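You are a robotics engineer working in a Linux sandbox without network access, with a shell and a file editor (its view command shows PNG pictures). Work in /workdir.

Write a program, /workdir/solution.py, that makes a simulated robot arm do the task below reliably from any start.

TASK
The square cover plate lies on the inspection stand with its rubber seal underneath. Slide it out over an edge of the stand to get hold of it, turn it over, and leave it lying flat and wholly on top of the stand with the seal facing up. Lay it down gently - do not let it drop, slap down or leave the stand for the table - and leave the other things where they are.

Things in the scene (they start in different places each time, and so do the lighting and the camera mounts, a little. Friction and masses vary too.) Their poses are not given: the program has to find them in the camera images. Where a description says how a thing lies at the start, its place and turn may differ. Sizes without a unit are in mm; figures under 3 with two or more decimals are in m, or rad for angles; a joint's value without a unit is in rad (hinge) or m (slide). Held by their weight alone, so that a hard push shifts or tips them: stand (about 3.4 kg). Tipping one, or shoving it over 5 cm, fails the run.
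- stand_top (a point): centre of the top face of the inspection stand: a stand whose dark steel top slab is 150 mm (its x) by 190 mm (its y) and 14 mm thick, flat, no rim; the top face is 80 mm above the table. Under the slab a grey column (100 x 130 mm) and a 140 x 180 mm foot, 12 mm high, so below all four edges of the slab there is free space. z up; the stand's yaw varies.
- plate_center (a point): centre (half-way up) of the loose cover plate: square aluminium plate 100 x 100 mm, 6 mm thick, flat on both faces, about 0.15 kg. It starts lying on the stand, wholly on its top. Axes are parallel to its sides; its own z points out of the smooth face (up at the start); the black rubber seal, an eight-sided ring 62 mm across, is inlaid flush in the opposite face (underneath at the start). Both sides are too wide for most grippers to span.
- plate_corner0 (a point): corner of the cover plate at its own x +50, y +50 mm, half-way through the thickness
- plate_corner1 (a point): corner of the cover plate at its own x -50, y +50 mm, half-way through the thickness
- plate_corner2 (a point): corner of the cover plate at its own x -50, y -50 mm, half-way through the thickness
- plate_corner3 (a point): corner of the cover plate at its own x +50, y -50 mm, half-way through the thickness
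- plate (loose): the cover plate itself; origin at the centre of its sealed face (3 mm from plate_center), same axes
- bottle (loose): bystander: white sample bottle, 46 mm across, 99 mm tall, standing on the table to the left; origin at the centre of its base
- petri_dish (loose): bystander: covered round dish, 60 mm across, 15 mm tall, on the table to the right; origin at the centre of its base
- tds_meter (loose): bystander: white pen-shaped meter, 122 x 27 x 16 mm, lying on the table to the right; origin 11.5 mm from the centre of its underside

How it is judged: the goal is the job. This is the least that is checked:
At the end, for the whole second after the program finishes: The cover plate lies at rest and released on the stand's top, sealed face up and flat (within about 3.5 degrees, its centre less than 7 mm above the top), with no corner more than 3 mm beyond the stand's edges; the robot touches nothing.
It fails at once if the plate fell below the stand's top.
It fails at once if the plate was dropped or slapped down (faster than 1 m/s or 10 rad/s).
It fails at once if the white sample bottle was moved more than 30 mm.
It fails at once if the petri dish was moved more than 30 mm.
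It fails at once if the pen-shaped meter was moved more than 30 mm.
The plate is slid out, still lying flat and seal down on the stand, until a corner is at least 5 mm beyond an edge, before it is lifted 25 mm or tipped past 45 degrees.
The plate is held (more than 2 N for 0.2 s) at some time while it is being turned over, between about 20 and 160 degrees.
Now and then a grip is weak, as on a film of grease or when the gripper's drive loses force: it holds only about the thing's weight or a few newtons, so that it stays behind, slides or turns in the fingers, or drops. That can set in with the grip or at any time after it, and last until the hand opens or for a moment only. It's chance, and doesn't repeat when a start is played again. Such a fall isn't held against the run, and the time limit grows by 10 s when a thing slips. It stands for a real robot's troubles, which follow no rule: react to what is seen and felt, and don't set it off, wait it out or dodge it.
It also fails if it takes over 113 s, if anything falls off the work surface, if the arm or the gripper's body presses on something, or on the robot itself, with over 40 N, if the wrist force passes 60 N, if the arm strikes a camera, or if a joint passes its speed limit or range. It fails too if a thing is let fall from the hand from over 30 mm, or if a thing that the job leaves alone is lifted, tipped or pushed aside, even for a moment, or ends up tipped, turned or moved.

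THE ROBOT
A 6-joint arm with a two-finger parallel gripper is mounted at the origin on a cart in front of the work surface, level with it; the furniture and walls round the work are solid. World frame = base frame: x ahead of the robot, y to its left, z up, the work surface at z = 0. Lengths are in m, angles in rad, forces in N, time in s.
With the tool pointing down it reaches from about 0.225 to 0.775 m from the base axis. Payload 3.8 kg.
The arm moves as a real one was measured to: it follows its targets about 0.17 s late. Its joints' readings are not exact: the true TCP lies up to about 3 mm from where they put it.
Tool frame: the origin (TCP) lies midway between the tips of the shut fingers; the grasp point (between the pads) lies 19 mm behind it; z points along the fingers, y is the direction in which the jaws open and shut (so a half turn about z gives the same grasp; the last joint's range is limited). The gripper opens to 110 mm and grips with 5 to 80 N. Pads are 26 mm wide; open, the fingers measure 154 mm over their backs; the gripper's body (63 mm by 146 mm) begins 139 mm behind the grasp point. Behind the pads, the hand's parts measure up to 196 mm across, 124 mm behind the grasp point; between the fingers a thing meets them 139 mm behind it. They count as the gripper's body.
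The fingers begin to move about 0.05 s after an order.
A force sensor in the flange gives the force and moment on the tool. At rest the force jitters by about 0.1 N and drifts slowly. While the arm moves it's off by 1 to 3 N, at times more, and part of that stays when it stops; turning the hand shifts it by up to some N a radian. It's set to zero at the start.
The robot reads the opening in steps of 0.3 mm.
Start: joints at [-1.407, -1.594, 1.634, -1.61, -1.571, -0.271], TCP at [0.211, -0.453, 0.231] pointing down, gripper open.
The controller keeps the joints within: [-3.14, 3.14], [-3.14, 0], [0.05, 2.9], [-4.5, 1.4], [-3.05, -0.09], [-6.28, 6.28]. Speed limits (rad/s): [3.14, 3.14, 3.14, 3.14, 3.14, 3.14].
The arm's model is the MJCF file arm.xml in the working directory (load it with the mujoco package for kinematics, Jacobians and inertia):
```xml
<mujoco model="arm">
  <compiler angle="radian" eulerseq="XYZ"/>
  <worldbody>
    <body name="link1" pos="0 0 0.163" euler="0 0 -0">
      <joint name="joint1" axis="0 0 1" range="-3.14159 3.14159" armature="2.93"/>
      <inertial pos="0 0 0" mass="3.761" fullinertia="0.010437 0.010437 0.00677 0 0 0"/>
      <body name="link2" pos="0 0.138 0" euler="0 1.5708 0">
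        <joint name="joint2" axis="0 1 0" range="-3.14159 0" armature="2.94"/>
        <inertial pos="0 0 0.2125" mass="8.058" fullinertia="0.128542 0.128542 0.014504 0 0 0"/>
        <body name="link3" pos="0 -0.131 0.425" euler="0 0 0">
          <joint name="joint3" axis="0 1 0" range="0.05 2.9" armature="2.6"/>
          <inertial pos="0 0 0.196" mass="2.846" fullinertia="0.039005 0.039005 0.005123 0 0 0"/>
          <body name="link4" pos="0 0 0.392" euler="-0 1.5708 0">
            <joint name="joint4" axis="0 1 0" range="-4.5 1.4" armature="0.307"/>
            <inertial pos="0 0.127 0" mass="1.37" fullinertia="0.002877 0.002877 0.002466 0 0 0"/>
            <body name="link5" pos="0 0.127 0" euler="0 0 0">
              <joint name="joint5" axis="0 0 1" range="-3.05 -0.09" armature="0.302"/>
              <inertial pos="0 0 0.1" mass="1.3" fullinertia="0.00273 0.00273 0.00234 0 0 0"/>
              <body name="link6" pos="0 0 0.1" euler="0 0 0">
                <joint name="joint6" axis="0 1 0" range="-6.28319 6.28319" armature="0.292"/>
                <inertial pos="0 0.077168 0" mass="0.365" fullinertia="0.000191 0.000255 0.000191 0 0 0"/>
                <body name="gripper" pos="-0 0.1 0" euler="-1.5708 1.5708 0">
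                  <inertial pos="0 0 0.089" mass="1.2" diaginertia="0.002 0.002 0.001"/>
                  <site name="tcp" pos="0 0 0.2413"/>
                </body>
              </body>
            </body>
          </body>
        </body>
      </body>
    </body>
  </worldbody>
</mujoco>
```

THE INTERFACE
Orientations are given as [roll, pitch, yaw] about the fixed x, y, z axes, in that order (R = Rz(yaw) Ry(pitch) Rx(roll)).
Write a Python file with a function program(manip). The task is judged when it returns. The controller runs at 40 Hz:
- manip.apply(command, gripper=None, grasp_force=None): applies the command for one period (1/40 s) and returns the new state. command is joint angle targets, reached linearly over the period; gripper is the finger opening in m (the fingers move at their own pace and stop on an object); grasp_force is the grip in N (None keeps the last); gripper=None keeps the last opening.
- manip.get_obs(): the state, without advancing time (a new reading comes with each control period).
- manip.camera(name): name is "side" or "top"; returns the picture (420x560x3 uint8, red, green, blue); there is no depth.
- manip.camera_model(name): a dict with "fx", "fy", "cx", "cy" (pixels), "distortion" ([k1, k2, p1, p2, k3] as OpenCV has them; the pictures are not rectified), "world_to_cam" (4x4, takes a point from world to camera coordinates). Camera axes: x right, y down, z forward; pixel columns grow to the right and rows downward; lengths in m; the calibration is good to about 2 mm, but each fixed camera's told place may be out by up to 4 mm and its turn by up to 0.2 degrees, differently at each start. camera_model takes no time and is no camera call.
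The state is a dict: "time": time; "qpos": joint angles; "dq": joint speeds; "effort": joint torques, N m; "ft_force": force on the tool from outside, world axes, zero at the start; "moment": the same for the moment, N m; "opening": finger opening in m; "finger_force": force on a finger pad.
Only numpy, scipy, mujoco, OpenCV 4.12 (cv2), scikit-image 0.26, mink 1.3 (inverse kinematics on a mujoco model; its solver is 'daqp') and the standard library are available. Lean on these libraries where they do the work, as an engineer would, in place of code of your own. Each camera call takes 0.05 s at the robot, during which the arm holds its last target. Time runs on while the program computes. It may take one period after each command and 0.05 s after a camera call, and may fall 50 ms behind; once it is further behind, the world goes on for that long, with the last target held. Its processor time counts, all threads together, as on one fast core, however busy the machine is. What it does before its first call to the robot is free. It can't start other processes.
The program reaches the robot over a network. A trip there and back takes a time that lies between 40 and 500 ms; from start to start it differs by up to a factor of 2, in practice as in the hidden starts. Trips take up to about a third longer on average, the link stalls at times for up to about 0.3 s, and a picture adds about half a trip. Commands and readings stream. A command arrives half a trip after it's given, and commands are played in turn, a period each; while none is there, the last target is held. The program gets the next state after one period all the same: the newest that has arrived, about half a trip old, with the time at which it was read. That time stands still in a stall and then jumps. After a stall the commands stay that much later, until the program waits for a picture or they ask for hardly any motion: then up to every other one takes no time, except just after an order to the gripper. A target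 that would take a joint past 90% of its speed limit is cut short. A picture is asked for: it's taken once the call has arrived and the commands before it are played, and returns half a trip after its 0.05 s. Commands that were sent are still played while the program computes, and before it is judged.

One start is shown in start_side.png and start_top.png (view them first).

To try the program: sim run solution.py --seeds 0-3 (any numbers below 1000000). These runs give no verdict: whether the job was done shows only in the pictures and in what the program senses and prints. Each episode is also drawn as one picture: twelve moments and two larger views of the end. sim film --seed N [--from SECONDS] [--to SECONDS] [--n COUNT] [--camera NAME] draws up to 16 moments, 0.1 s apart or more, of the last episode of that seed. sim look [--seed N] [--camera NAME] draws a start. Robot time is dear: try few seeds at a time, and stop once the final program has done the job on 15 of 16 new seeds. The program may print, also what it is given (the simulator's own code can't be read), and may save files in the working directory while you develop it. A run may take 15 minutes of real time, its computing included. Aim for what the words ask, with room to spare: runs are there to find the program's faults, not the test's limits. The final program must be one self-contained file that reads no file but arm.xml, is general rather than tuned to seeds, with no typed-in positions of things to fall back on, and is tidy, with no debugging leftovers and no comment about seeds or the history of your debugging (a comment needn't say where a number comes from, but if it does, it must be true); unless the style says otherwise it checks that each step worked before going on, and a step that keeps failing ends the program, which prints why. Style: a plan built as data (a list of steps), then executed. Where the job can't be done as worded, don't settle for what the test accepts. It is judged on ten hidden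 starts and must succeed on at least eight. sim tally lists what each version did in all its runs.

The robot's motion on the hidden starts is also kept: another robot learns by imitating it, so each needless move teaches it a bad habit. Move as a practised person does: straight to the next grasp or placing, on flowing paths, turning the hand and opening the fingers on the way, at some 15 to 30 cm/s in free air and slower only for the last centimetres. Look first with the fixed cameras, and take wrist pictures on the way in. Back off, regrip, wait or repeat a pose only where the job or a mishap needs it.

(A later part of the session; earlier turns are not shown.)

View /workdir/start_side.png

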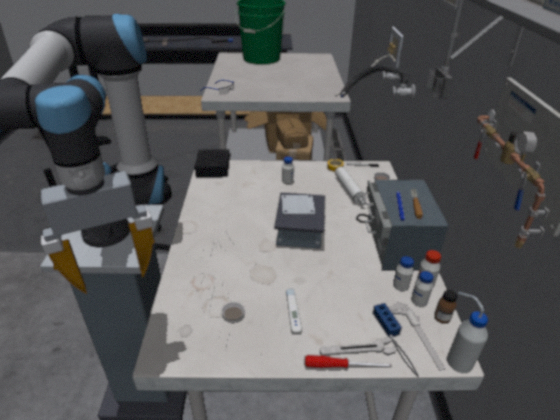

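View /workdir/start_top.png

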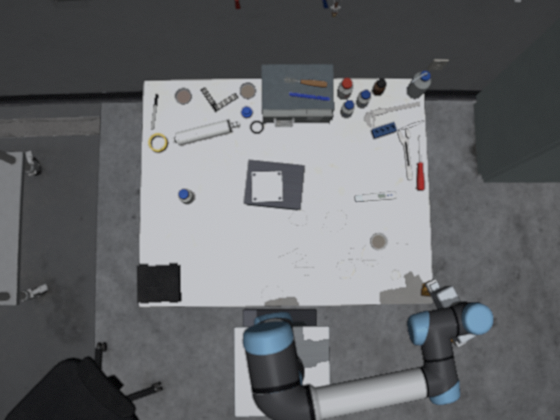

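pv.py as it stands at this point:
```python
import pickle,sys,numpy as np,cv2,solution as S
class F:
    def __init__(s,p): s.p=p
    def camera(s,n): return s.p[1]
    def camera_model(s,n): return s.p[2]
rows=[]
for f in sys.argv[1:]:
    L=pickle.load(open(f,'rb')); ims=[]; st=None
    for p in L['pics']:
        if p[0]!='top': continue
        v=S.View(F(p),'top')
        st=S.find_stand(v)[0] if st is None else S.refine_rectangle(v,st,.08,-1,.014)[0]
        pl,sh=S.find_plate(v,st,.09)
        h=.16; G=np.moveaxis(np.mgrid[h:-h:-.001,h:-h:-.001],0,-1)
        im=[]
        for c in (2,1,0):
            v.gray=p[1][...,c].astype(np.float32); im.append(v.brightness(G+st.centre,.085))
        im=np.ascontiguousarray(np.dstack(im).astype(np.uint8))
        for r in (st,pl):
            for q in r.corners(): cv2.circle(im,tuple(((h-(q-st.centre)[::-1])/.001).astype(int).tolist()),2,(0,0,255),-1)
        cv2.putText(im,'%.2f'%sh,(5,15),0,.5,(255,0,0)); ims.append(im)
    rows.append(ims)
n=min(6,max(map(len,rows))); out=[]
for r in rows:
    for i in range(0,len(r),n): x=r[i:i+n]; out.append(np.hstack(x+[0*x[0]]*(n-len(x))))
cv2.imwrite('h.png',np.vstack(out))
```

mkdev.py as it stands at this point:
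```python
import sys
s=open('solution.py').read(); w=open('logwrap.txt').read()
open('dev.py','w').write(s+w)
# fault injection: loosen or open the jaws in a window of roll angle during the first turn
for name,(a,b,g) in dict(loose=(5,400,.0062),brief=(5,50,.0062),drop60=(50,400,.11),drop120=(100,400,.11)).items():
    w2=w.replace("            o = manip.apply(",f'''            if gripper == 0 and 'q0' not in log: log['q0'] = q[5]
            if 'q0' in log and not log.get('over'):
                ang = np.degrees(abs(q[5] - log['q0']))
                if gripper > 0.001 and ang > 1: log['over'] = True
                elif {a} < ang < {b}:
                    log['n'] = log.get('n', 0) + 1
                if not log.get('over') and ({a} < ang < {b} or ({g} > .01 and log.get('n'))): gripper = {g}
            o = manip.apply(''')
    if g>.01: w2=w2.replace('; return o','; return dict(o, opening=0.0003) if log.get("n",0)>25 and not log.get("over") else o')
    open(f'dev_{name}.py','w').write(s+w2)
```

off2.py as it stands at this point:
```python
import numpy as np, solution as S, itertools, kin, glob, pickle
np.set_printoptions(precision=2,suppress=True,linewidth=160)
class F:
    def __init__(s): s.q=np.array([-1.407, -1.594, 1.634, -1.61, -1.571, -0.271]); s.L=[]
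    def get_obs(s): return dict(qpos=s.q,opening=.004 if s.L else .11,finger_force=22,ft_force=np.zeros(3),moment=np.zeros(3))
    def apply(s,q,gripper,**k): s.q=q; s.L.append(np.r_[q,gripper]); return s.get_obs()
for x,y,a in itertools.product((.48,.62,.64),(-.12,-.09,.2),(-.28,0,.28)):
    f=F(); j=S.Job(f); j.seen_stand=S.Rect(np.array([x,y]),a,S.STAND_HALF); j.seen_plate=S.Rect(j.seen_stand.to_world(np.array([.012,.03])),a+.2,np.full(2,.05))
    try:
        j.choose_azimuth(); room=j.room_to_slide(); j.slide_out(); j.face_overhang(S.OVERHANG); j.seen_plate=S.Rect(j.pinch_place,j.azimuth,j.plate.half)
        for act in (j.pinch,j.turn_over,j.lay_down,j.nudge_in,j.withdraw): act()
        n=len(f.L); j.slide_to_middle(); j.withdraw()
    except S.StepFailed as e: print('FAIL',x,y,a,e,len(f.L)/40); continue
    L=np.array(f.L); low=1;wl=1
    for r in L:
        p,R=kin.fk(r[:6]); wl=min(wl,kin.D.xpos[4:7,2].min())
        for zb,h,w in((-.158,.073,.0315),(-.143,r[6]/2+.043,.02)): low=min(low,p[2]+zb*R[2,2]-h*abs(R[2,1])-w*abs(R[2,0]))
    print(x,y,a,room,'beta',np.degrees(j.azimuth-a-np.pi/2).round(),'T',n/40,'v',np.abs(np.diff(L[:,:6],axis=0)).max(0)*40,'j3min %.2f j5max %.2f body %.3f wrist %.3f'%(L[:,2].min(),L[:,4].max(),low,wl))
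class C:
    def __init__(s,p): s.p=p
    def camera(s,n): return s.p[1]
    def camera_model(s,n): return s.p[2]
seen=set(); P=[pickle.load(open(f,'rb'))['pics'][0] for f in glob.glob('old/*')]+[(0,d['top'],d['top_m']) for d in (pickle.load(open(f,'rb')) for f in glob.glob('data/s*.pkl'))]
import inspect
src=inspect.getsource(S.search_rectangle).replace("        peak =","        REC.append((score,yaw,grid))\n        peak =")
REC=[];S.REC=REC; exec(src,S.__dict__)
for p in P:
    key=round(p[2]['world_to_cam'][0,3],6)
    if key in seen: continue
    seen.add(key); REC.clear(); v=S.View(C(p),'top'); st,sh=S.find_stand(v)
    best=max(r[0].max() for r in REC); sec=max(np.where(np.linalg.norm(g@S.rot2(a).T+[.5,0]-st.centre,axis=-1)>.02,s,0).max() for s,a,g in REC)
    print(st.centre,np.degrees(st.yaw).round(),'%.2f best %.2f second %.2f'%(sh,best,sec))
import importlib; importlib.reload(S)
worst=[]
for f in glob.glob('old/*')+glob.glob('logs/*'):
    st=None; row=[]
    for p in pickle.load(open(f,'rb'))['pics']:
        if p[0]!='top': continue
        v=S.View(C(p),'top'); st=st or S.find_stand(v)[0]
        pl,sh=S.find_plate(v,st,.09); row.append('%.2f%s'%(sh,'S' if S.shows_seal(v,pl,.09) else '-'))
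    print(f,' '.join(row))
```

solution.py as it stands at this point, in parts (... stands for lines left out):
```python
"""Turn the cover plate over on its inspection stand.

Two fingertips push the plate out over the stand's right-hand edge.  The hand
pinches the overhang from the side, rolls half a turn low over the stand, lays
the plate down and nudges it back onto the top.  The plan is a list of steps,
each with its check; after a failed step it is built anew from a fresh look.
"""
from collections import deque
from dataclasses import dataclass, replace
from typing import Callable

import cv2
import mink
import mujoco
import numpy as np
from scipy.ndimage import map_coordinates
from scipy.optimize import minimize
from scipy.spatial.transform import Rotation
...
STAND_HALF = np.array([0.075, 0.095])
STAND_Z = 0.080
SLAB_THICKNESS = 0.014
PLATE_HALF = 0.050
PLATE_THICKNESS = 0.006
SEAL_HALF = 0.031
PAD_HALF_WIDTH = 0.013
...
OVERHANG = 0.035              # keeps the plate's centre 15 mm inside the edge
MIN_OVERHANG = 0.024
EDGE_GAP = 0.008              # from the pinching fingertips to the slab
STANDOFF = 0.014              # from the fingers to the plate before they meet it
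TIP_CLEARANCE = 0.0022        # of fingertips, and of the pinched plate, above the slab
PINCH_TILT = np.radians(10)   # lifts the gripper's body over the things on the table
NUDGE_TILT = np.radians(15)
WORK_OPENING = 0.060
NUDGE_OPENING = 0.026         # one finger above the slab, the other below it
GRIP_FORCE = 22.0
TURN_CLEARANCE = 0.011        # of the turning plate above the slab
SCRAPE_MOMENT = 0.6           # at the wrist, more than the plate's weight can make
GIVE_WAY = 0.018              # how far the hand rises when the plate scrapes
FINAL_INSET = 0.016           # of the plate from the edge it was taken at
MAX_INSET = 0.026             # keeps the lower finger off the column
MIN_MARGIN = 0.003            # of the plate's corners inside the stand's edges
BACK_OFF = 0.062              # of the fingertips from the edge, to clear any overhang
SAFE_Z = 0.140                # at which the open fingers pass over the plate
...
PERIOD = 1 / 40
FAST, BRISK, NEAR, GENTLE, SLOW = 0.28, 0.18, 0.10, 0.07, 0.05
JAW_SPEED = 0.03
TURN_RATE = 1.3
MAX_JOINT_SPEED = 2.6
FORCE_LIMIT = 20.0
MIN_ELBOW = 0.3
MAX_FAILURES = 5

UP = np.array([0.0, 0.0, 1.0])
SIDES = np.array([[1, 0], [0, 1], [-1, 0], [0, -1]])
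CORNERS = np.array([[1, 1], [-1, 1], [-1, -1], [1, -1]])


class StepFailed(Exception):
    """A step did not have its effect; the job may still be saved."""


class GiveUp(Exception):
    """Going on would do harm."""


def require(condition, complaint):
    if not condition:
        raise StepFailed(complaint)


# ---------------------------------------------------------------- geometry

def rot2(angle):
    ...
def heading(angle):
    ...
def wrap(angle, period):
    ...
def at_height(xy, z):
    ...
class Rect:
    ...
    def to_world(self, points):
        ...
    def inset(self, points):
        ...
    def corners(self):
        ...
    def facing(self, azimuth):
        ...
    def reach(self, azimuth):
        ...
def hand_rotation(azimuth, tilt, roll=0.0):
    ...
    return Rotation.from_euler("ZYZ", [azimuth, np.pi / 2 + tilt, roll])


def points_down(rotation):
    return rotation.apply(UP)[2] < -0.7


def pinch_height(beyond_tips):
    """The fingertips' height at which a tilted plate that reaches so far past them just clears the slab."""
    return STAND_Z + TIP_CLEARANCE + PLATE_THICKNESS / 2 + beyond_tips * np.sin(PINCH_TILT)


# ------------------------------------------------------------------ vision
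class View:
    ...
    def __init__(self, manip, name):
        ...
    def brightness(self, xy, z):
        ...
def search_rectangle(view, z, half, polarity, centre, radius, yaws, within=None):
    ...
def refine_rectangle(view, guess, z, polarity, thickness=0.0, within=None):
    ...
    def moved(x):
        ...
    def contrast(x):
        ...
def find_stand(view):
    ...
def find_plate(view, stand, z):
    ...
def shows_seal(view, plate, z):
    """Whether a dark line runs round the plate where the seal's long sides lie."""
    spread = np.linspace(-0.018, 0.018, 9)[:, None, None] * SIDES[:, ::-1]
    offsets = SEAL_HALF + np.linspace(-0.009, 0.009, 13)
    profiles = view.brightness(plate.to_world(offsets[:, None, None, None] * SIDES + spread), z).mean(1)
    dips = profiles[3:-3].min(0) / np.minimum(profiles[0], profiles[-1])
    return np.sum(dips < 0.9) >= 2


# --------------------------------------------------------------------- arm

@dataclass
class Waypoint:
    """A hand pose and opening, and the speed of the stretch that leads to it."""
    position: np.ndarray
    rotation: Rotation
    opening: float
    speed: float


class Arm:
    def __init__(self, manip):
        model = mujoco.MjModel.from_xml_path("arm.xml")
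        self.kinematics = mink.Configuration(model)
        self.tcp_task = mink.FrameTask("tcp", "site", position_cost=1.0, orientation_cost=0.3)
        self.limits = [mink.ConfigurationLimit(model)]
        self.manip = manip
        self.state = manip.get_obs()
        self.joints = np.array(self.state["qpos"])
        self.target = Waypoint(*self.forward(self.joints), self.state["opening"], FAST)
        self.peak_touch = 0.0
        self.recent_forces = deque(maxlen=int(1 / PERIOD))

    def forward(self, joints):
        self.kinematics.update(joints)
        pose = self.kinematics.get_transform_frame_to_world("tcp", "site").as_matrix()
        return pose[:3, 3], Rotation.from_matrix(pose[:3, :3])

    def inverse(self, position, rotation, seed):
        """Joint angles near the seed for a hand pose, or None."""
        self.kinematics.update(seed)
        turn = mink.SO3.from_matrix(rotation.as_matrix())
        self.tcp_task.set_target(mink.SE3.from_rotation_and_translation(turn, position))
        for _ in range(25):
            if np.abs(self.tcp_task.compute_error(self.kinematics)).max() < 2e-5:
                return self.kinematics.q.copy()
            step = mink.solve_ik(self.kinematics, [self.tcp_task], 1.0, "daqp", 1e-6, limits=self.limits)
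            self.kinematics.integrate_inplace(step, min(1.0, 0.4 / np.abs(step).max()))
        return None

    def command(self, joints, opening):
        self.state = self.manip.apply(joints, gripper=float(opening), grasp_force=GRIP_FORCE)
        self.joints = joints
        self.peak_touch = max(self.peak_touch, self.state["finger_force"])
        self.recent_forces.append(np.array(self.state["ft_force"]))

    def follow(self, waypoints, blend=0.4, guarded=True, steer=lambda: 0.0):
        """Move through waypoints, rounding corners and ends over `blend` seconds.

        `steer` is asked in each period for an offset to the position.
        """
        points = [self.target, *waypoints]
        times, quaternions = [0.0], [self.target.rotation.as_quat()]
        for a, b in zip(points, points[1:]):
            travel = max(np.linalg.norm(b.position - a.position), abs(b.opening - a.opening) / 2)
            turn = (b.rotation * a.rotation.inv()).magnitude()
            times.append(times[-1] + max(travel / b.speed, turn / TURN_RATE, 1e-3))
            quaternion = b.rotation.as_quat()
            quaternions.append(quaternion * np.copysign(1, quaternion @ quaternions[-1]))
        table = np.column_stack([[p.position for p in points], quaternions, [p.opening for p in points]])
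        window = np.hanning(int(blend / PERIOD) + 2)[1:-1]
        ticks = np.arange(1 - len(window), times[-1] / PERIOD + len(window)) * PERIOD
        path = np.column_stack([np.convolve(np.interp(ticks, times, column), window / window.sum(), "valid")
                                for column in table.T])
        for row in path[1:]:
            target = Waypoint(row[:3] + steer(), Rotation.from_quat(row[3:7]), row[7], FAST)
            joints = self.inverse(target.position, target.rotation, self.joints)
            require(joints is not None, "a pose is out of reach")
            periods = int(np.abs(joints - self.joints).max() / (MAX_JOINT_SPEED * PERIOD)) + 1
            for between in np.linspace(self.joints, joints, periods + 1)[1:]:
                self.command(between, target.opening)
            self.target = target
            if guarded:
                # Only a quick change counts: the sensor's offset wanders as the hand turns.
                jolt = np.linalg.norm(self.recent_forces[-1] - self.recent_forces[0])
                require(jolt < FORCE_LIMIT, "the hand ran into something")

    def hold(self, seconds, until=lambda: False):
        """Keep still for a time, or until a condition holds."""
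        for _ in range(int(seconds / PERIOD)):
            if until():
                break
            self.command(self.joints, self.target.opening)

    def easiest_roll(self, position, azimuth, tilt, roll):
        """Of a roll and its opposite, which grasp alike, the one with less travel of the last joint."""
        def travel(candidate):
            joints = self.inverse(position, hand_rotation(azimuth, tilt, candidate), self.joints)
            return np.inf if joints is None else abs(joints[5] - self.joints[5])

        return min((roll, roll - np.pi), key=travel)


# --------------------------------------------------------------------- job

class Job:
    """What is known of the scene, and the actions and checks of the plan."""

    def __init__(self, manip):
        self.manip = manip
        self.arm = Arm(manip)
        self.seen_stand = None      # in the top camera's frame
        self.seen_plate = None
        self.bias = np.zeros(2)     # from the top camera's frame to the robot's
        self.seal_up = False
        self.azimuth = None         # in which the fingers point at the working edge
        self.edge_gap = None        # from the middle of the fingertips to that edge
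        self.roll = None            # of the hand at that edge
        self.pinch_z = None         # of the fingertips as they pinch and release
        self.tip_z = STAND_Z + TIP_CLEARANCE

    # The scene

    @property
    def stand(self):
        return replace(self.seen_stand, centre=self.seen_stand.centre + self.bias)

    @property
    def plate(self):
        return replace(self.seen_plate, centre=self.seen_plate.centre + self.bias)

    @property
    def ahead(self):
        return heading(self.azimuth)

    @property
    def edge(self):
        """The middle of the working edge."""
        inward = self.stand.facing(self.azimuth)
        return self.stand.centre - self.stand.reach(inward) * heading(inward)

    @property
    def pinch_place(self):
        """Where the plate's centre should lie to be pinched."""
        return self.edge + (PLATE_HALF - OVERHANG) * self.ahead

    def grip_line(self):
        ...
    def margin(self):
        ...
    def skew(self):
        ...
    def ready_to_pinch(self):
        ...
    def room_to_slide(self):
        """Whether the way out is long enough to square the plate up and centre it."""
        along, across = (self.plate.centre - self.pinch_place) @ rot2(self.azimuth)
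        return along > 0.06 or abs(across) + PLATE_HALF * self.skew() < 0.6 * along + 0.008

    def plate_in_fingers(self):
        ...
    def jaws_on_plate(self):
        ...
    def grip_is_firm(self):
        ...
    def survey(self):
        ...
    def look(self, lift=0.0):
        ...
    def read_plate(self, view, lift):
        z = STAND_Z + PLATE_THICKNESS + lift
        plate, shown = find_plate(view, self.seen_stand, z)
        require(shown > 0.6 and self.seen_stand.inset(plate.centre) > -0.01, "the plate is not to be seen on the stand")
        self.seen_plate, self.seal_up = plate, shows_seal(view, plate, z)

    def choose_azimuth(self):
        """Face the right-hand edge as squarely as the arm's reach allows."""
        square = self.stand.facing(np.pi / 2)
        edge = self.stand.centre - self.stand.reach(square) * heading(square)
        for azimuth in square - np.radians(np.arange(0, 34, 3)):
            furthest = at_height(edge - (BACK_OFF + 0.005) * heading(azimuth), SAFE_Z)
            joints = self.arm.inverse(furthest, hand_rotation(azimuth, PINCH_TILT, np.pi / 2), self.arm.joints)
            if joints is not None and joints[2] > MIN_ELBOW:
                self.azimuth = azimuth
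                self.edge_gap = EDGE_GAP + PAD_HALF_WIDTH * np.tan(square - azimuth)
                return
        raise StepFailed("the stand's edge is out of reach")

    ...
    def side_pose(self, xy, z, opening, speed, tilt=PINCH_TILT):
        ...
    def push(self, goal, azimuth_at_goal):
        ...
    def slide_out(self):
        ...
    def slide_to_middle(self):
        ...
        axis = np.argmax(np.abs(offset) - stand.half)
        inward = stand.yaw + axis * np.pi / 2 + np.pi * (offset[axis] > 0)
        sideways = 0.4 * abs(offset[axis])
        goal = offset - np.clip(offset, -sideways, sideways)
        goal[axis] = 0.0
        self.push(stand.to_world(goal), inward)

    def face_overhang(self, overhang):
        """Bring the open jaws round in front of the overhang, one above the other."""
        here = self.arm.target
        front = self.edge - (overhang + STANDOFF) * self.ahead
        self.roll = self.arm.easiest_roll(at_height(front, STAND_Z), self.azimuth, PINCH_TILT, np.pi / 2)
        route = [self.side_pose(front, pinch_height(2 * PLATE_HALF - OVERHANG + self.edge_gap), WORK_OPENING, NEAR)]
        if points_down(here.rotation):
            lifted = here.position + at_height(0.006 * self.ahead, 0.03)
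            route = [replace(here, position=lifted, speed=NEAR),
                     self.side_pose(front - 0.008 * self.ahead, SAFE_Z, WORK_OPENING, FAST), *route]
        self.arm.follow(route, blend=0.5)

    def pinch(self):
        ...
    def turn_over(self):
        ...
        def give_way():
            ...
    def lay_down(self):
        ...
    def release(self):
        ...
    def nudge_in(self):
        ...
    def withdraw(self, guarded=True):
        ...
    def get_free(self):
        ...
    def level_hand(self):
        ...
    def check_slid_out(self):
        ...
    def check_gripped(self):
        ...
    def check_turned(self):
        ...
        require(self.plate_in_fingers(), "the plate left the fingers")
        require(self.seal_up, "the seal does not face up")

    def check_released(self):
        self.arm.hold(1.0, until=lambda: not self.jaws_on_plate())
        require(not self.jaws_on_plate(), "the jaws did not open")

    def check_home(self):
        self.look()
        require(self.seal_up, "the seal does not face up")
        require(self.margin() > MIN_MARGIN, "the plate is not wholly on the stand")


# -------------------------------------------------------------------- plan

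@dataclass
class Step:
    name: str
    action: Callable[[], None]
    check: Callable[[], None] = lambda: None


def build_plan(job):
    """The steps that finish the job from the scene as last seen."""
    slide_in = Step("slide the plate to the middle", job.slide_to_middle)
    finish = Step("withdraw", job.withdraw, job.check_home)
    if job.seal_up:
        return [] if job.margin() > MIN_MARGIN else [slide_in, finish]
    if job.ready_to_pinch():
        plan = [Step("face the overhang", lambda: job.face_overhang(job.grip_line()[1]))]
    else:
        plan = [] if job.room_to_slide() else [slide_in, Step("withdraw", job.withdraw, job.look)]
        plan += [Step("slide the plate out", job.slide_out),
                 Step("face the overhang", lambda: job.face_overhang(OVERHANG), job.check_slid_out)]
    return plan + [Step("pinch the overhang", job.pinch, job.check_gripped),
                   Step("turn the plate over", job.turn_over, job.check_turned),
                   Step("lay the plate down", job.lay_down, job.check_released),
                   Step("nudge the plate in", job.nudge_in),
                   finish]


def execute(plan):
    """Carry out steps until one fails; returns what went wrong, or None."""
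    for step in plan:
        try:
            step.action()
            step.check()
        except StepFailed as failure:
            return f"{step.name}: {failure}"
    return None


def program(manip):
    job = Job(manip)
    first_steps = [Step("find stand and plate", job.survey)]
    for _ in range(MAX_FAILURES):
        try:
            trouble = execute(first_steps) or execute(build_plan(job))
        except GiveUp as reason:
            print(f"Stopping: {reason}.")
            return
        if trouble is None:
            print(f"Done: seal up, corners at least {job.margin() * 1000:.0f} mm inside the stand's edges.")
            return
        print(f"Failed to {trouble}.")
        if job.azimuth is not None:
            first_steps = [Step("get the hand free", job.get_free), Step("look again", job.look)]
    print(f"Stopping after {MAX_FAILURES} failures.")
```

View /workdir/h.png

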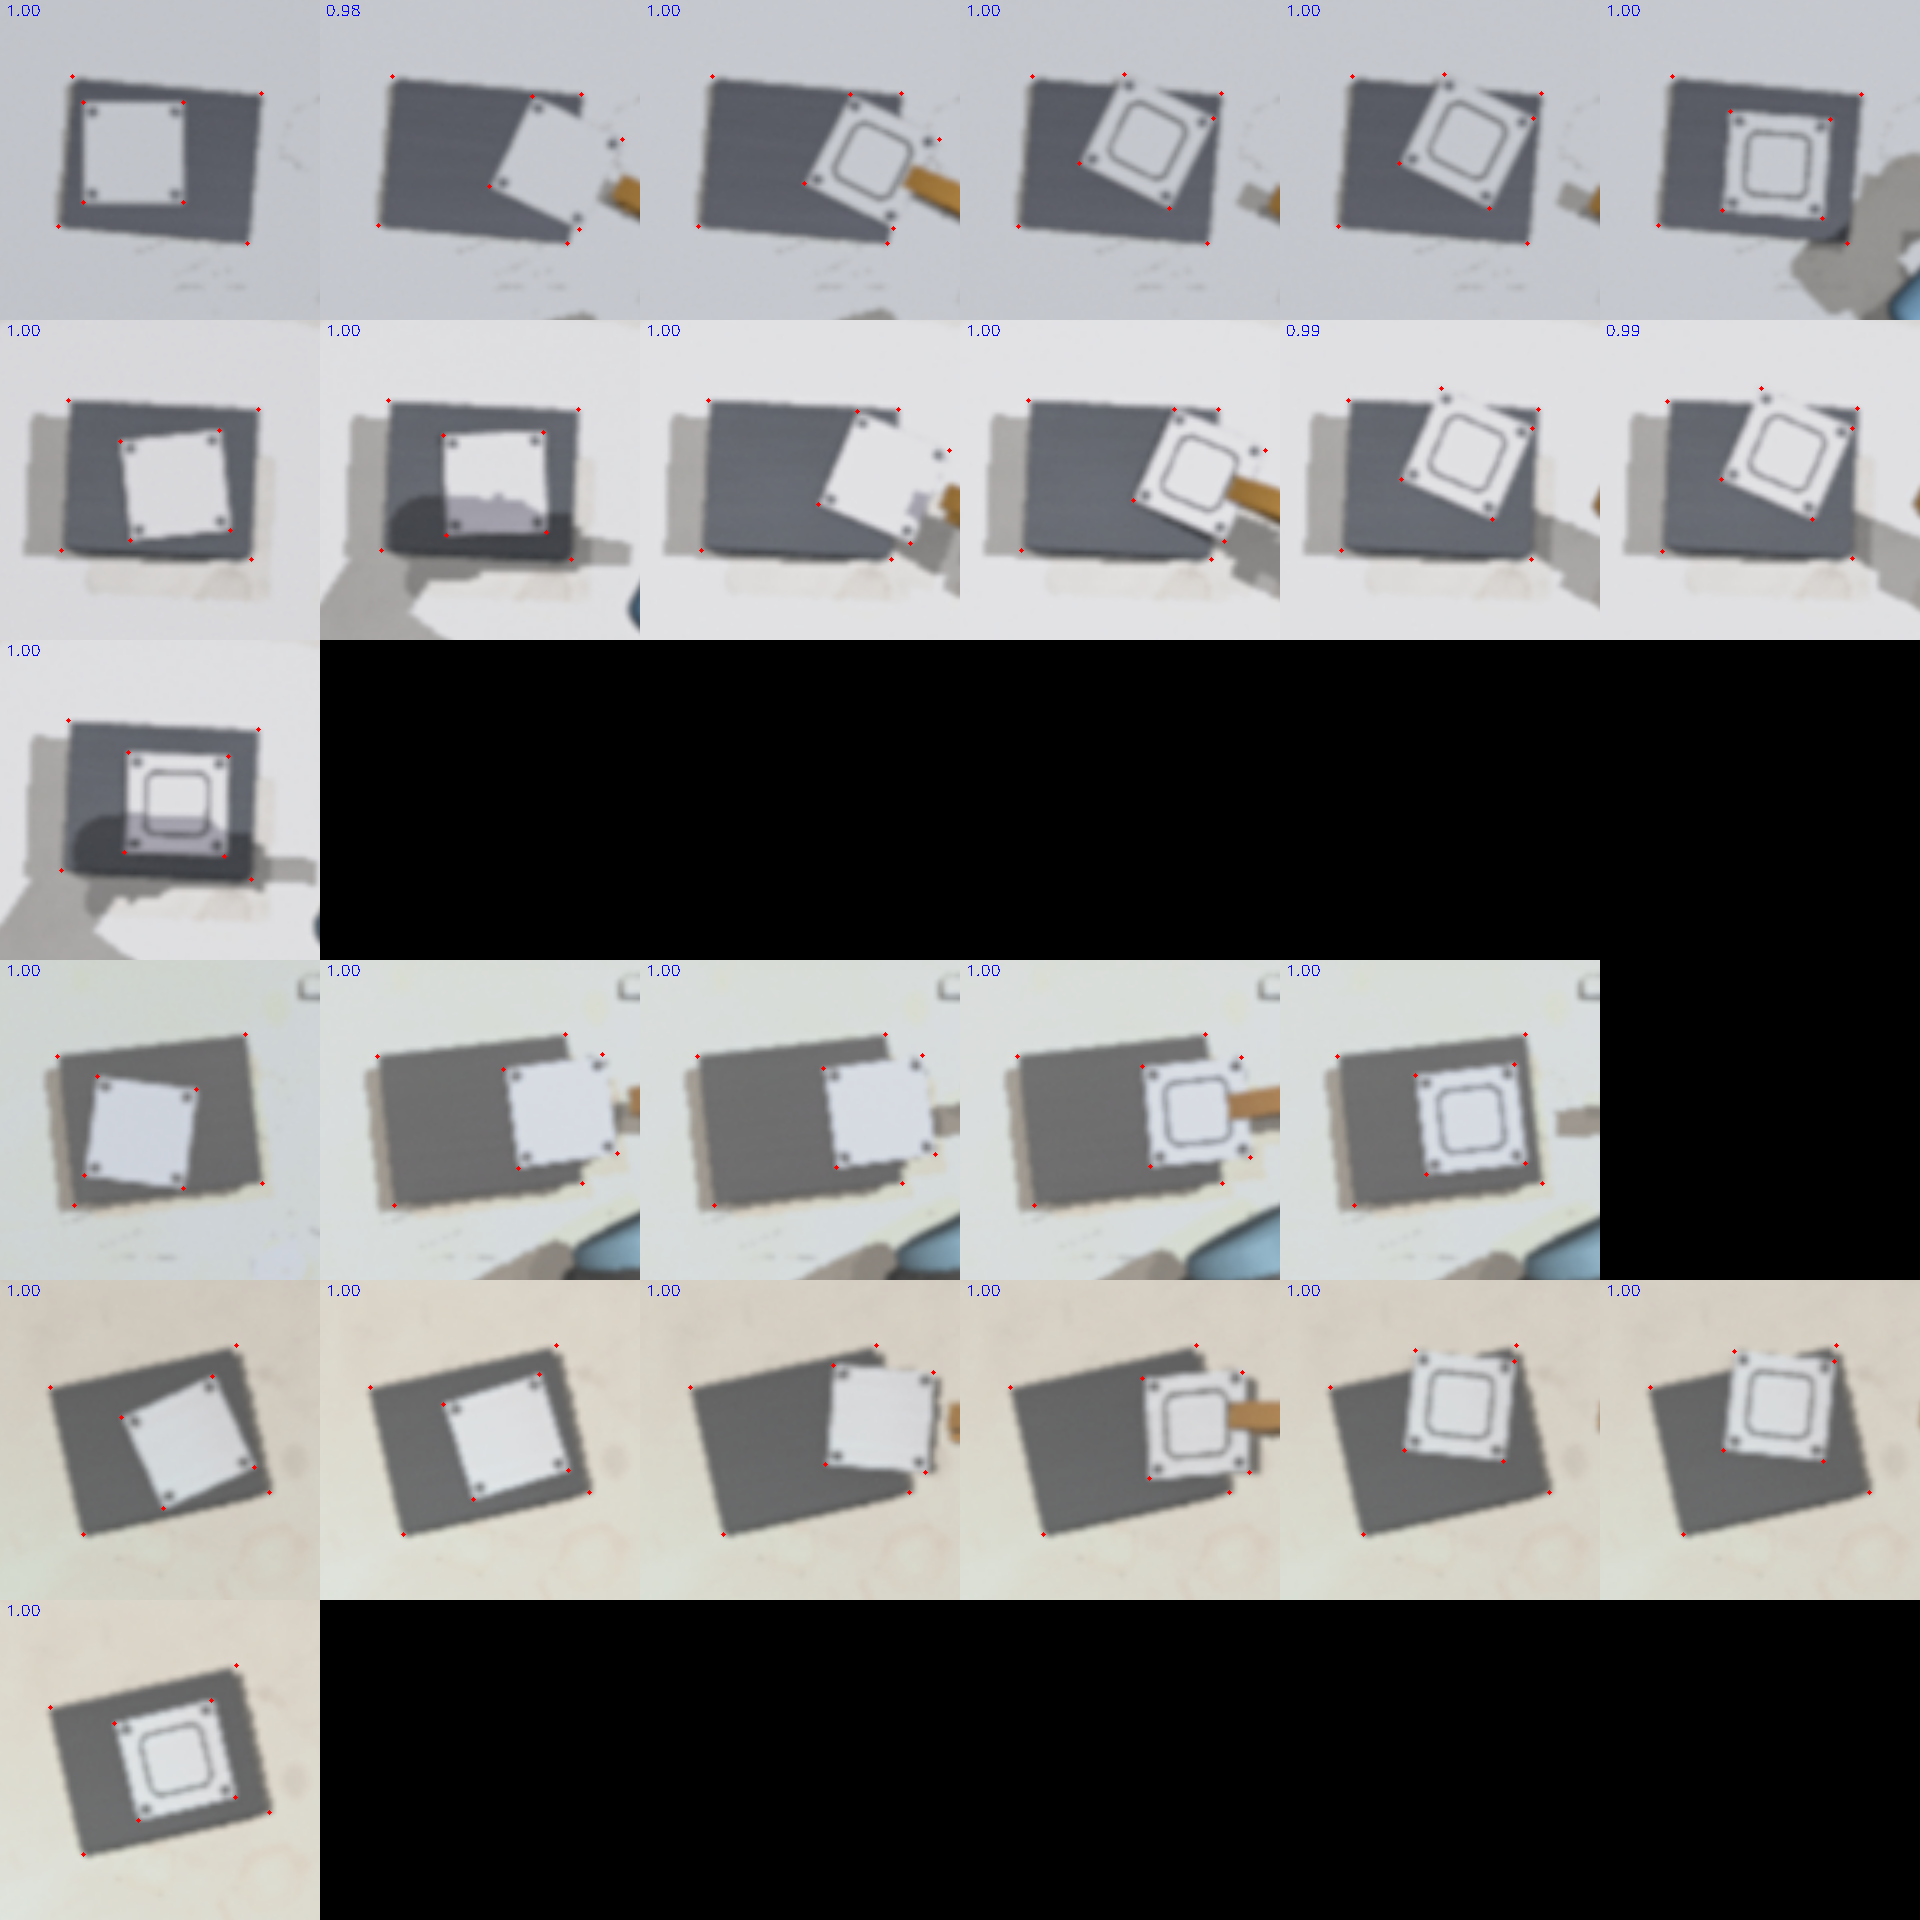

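```bash
cd /workdir; python - <<'E'
s=open('solution.py').read()
def rep(a,b,n=1):
    global s
    assert s.count(a)==n,(a,s.count(a))
    s=s.replace(a,b)
def block(a,b,new):
    global s
    i=s.index(a); j=s.index(b,i); s=s[:i]+new+s[j:]
block("    @property\n    def edge(","    @property\n    def pinch_place",'''    @property
    def edge(self):
        return working_point(self.stand, self.azimuth)

''')
rep('''def pinch_height(''','''def working_point(stand, azimuth):
    """The point of the stand's edge from which a plate pushed in along azimuth ends up centred."""
    inward = stand.facing(azimuth)
    depth = PLATE_HALF + MAX_INSET
    home = stand.centre + (depth - stand.reach(inward)) * heading(inward)
    return home - depth / np.cos(azimuth - inward) * heading(azimuth)


def pinch_height(''')
rep('''        edge = self.stand.centre - self.stand.reach(square) * heading(square)
        for azimuth in square - np.radians(np.arange(0, 34, 3)):
            furthest = at_height(edge - (BACK_OFF + 0.005) * heading(azimuth), SAFE_Z)
''','''        for azimuth in square - np.radians(np.arange(0, 31, 2)):
            furthest = at_height(working_point(self.stand, azimuth) - (BACK_OFF + 0.005) * heading(azimuth), SAFE_Z)
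''')
rep("return along > 0.06 or abs(across) + PLATE_HALF * self.skew() < 0.6 * along + 0.008","return 1.6 * abs(across) + PLATE_HALF * self.skew() < along + 0.008")
rep("def face_overhang(self, overhang):","def face_overhang(self):")
rep("front = self.edge - (overhang + STANDOFF) * self.ahead","front = self.edge - (max(OVERHANG, self.grip_line()[1]) + STANDOFF) * self.ahead")
rep('''        require(shown > 0.6 and self.seen_stand.inset(plate.centre) > -0.01, "the plate is not to be seen on the stand")
''','''        on_stand = self.seen_stand.inset(plate.centre) > -0.01
        require(shown > 0.6 and on_stand, "the plate is not to be seen on the stand")
''')
rep('''class GiveUp(''','''class Unfinished(StepFailed):
    """The hand is clear and the scene freshly seen, but there is more to do."""


class GiveUp(''')
rep('''def require(condition, complaint):
    if not condition:
        raise StepFailed(complaint)''','''def require(condition, complaint, failure=StepFailed):
    if not condition:
        raise failure(complaint)''')
rep("MAX_FAILURES = 5\n","\nMAX_TRIES = 3                 # of any one step\n")
rep("from collections import deque","from collections import Counter, deque")
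s=s[:s.index("    def check_home")]+'''    def check_home(self):
        self.look()
        require(self.seal_up, "the seal does not face up", Unfinished)
        require(self.margin() > MIN_MARGIN, "the plate is not wholly on the stand", Unfinished)

    def check_room(self):
        self.look()
        require(self.room_to_slide(), "the plate is still too near an edge", Unfinished)


# -------------------------------------------------------------------- plan

@dataclass
class Step:
    name: str
    actions: list[Callable[[], None]]
    check: Callable[[], None]


def build_plan(job):
    """The steps that finish the job from the scene as last seen."""
    if job.seal_up:
        push_home = Step("push the plate home", [job.slide_to_middle, job.withdraw], job.check_home)
        return [] if job.margin() > MIN_MARGIN else [push_home]
    if job.ready_to_pinch():
        plan = [Step("pinch the overhang", [job.face_overhang, job.pinch], job.check_gripped)]
    else:
        plan = [Step("slide the plate out", [job.slide_out, job.face_overhang], job.check_slid_out),
                Step("pinch the overhang", [job.pinch], job.check_gripped)]
        if not job.room_to_slide():
            plan.insert(0, Step("make room to slide", [job.slide_to_middle, job.withdraw], job.check_room))
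    return plan + [Step("turn the plate over", [job.turn_over], job.check_turned),
                   Step("lay the plate down", [job.lay_down], job.check_released),
                   Step("nudge the plate in", [job.nudge_in, job.withdraw], job.check_home)]


def program(manip):
    job = Job(manip)
    survey = Step("find stand and plate", [], job.survey)
    recover = Step("get free and look again", [job.get_free], job.look)
    plan, failures = [survey], Counter()
    while plan:
        step = plan.pop(0)
        try:
            for action in step.actions:
                action()
            step.check()
        except GiveUp as reason:
            print(f"Stopping: {reason}.")
            return
        except StepFailed as failure:
            print(f"Failed to {step.name}: {failure}.")
            failures[step.name] += 1
            if failures[step.name] == MAX_TRIES:
                print(f"Stopping: that step failed {MAX_TRIES} times.")
                return
            if not isinstance(failure, Unfinished):
                plan = [survey if step is survey else recover]
                continue
            plan = []
        plan = plan or build_plan(job)
    print(f"Done: seal up, corners at least {job.margin() * 1000:.0f} mm inside the stand's edges.")
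'''
open('solution.py','w').write(s)
w=open('logwrap.txt').read()
open('dev_obl.py','w').write(s.replace("np.arange(0, 31, 2)","np.arange(20, 31, 2)")+w)
o=open('off2.py').read().replace("face_overhang(S.OVERHANG)","face_overhang()").split("class C:")[0]
open('off2.py','w').write(o)
E
python off2.py | cut -c1-120; python mkdev.py; mv logs/* old/; sim run dev_obl.py --seeds 33 | grep -v 'drawn\|printed'; sim run dev.py --seeds 35 | grep -v 'drawn\|printed';sim run dev_drop60.py --seeds 36 | grep -v 'drawn\|printed'; python pv.py logs/*
```

View /workdir/h.png

```text
0.48 -0.12 -0.28 True beta 0.0 T 16.525 v [0.66 0.63 0.96 1.26 0.5  1.3 ] j3min 1.24 j5max -0.91 body 0.038 wrist 0.150
0.48 -0.12 0 True beta 0.0 T 16.475 v [0.68 0.81 1.1  1.37 0.46 1.3 ] j3min 0.79 j5max -1.05 body 0.038 wrist 0.150
0.48 -0.12 0.28 True beta -8.0 T 16.5 v [0.7  0.91 1.16 1.41 0.45 1.3 ] j3min 0.45 j5max -1.11 body 0.038 wrist 0.151
0.48 -0.09 -0.28 True beta 0.0 T 16.6 v [0.67 0.6  0.92 1.23 0.51 1.3 ] j3min 1.34 j5max -0.90 body 0.038 wrist 0.150
0.48 -0.09 0 True beta 0.0 T 16.575 v [0.7  0.77 1.06 1.34 0.47 1.3 ] j3min 0.93 j5max -1.02 body 0.038 wrist 0.150
0.48 -0.09 0.28 True beta -4.0 T 16.525 v [0.72 0.91 1.15 1.41 0.44 1.3 ] j3min 0.49 j5max -1.12 body 0.038 wrist 0.151
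0.48 0.2 -0.28 True beta 0.0 T 17.525 v [0.8  0.52 0.56 0.91 0.8  1.3 ] j3min 1.63 j5max -0.59 body 0.038 wrist 0.150
0.48 0.2 0 True beta 0.0 T 17.525 v [0.82 0.52 0.75 1.08 0.66 1.3 ] j3min 1.58 j5max -0.72 body 0.038 wrist 0.150
0.48 0.2 0.28 True beta 0.0 T 17.45 v [0.86 0.57 0.93 1.24 0.54 1.3 ] j3min 1.28 j5max -0.85 body 0.038 wrist 0.150
0.62 -0.12 -0.28 True beta 0.0 T 16.825 v [0.6  0.58 1.09 1.34 0.61 1.3 ] j3min 0.82 j5max -0.74 body 0.038 wrist 0.150
0.62 -0.12 0 True beta -8.0 T 16.85 v [0.61 0.77 1.25 1.45 0.58 1.3 ] j3min 0.38 j5max -0.81 body 0.038 wrist 0.151
0.62 -0.12 0.28 True beta -26.0 T 16.825 v [0.62 0.75 1.24 1.44 0.59 1.3 ] j3min 0.43 j5max -0.79 body 0.038 wrist 0.151
0.62 -0.09 -0.28 True beta 0.0 T 17.125 v [0.55 0.54 1.03 1.3  0.62 1.3 ] j3min 0.93 j5max -0.72 body 0.038 wrist 0.150
0.62 -0.09 0 True beta -6.0 T 16.925 v [0.62 0.74 1.22 1.43 0.58 1.3 ] j3min 0.49 j5max -0.81 body 0.038 wrist 0.151
0.62 -0.09 0.28 True beta -22.0 T 16.925 v [0.63 0.76 1.24 1.45 0.58 1.3 ] j3min 0.41 j5max -0.81 body 0.038 wrist 0.151
0.62 0.2 -0.28 True beta 0.0 T 17.75 v [0.7  0.54 0.67 0.91 0.83 1.3 ] j3min 1.23 j5max -0.42 body 0.038 wrist 0.150
0.62 0.2 0 True beta 0.0 T 17.7 v [0.72 0.53 0.88 1.17 0.69 1.3 ] j3min 1.10 j5max -0.59 body 0.038 wrist 0.150
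0.62 0.2 0.28 True beta 0.0 T 17.625 v [0.73 0.68 1.2  1.41 0.61 1.3 ] j3min 0.55 j5max -0.76 body 0.038 wrist 0.150
0.64 -0.12 -0.28 True beta 0.0 T 17.1 v [0.53 0.59 1.12 1.35 0.63 1.3 ] j3min 0.73 j5max -0.72 body 0.038 wrist 0.150
0.64 -0.12 0 True beta -10.0 T 16.95 v [0.61 0.76 1.27 1.45 0.6  1.3 ] j3min 0.36 j5max -0.77 body 0.038 wrist 0.151
0.64 -0.12 0.28 True beta -28.0 T 16.9 v [0.61 0.73 1.26 1.44 0.61 1.3 ] j3min 0.41 j5max -0.75 body 0.038 wrist 0.152
0.64 -0.09 -0.28 True beta 0.0 T 17.125 v [0.55 0.55 1.06 1.31 0.64 1.3 ] j3min 0.85 j5max -0.70 body 0.038 wrist 0.150
0.64 -0.09 0 True beta -8.0 T 16.975 v [0.61 0.72 1.24 1.43 0.6  1.3 ] j3min 0.46 j5max -0.77 body 0.038 wrist 0.151
0.64 -0.09 0.28 True beta -24.0 T 16.975 v [0.62 0.75 1.26 1.45 0.6  1.3 ] j3min 0.37 j5max -0.77 body 0.038 wrist 0.151
0.64 0.2 -0.28 True beta 0.0 T 17.775 v [0.69 0.55 0.71 0.91 0.84 1.3 ] j3min 1.16 j5max -0.40 body 0.038 wrist 0.150
0.64 0.2 0 True beta 0.0 T 17.725 v [0.71 0.54 0.92 1.18 0.7  1.3 ] j3min 1.02 j5max -0.58 body 0.038 wrist 0.150
0.64 0.2 0.28 True beta 0.0 T 17.675 v [0.72 0.74 1.28 1.45 0.62 1.3 ] j3min 0.35 j5max -0.75 body 0.038 wrist 0.150
seed 33: ran (19.72 s)
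  peaks (forces smoothed over 0.04 s; joint_speed as a share of its limit): {'wrist_N': 2.16, 'joint_speed': 0.41}
    Done: seal up, corners at least 7 mm inside the stand's edges.
    log logs/22626077.pkl
1 run
seed 35: ran (19.27 s, 0.07 s of it while the program computed)
  peaks (forces smoothed over 0.04 s; joint_speed as a share of its limit): {'wrist_N': 2.18, 'joint_speed': 0.41}
    Done: seal up, corners at least 9 mm inside the stand's edges.
    log logs/22628565.pkl
1 run
seed 36: ran (18.23 s)
  peaks (forces smoothed over 0.04 s; joint_speed as a share of its limit): {'wrist_N': 2.43, 'joint_speed': 0.43}
    Failed to turn the plate over: the plate left the fingers.
    Failed to get free and look again: the plate is not to be seen on the stand.
    Failed to get free and look again: the plate is not to be seen on the stand.
    Failed to get free and look again: the plate is not to be seen on the stand.
    Stopping: that step failed 3 times.
    log logs/22630572.pkl
1 run
```

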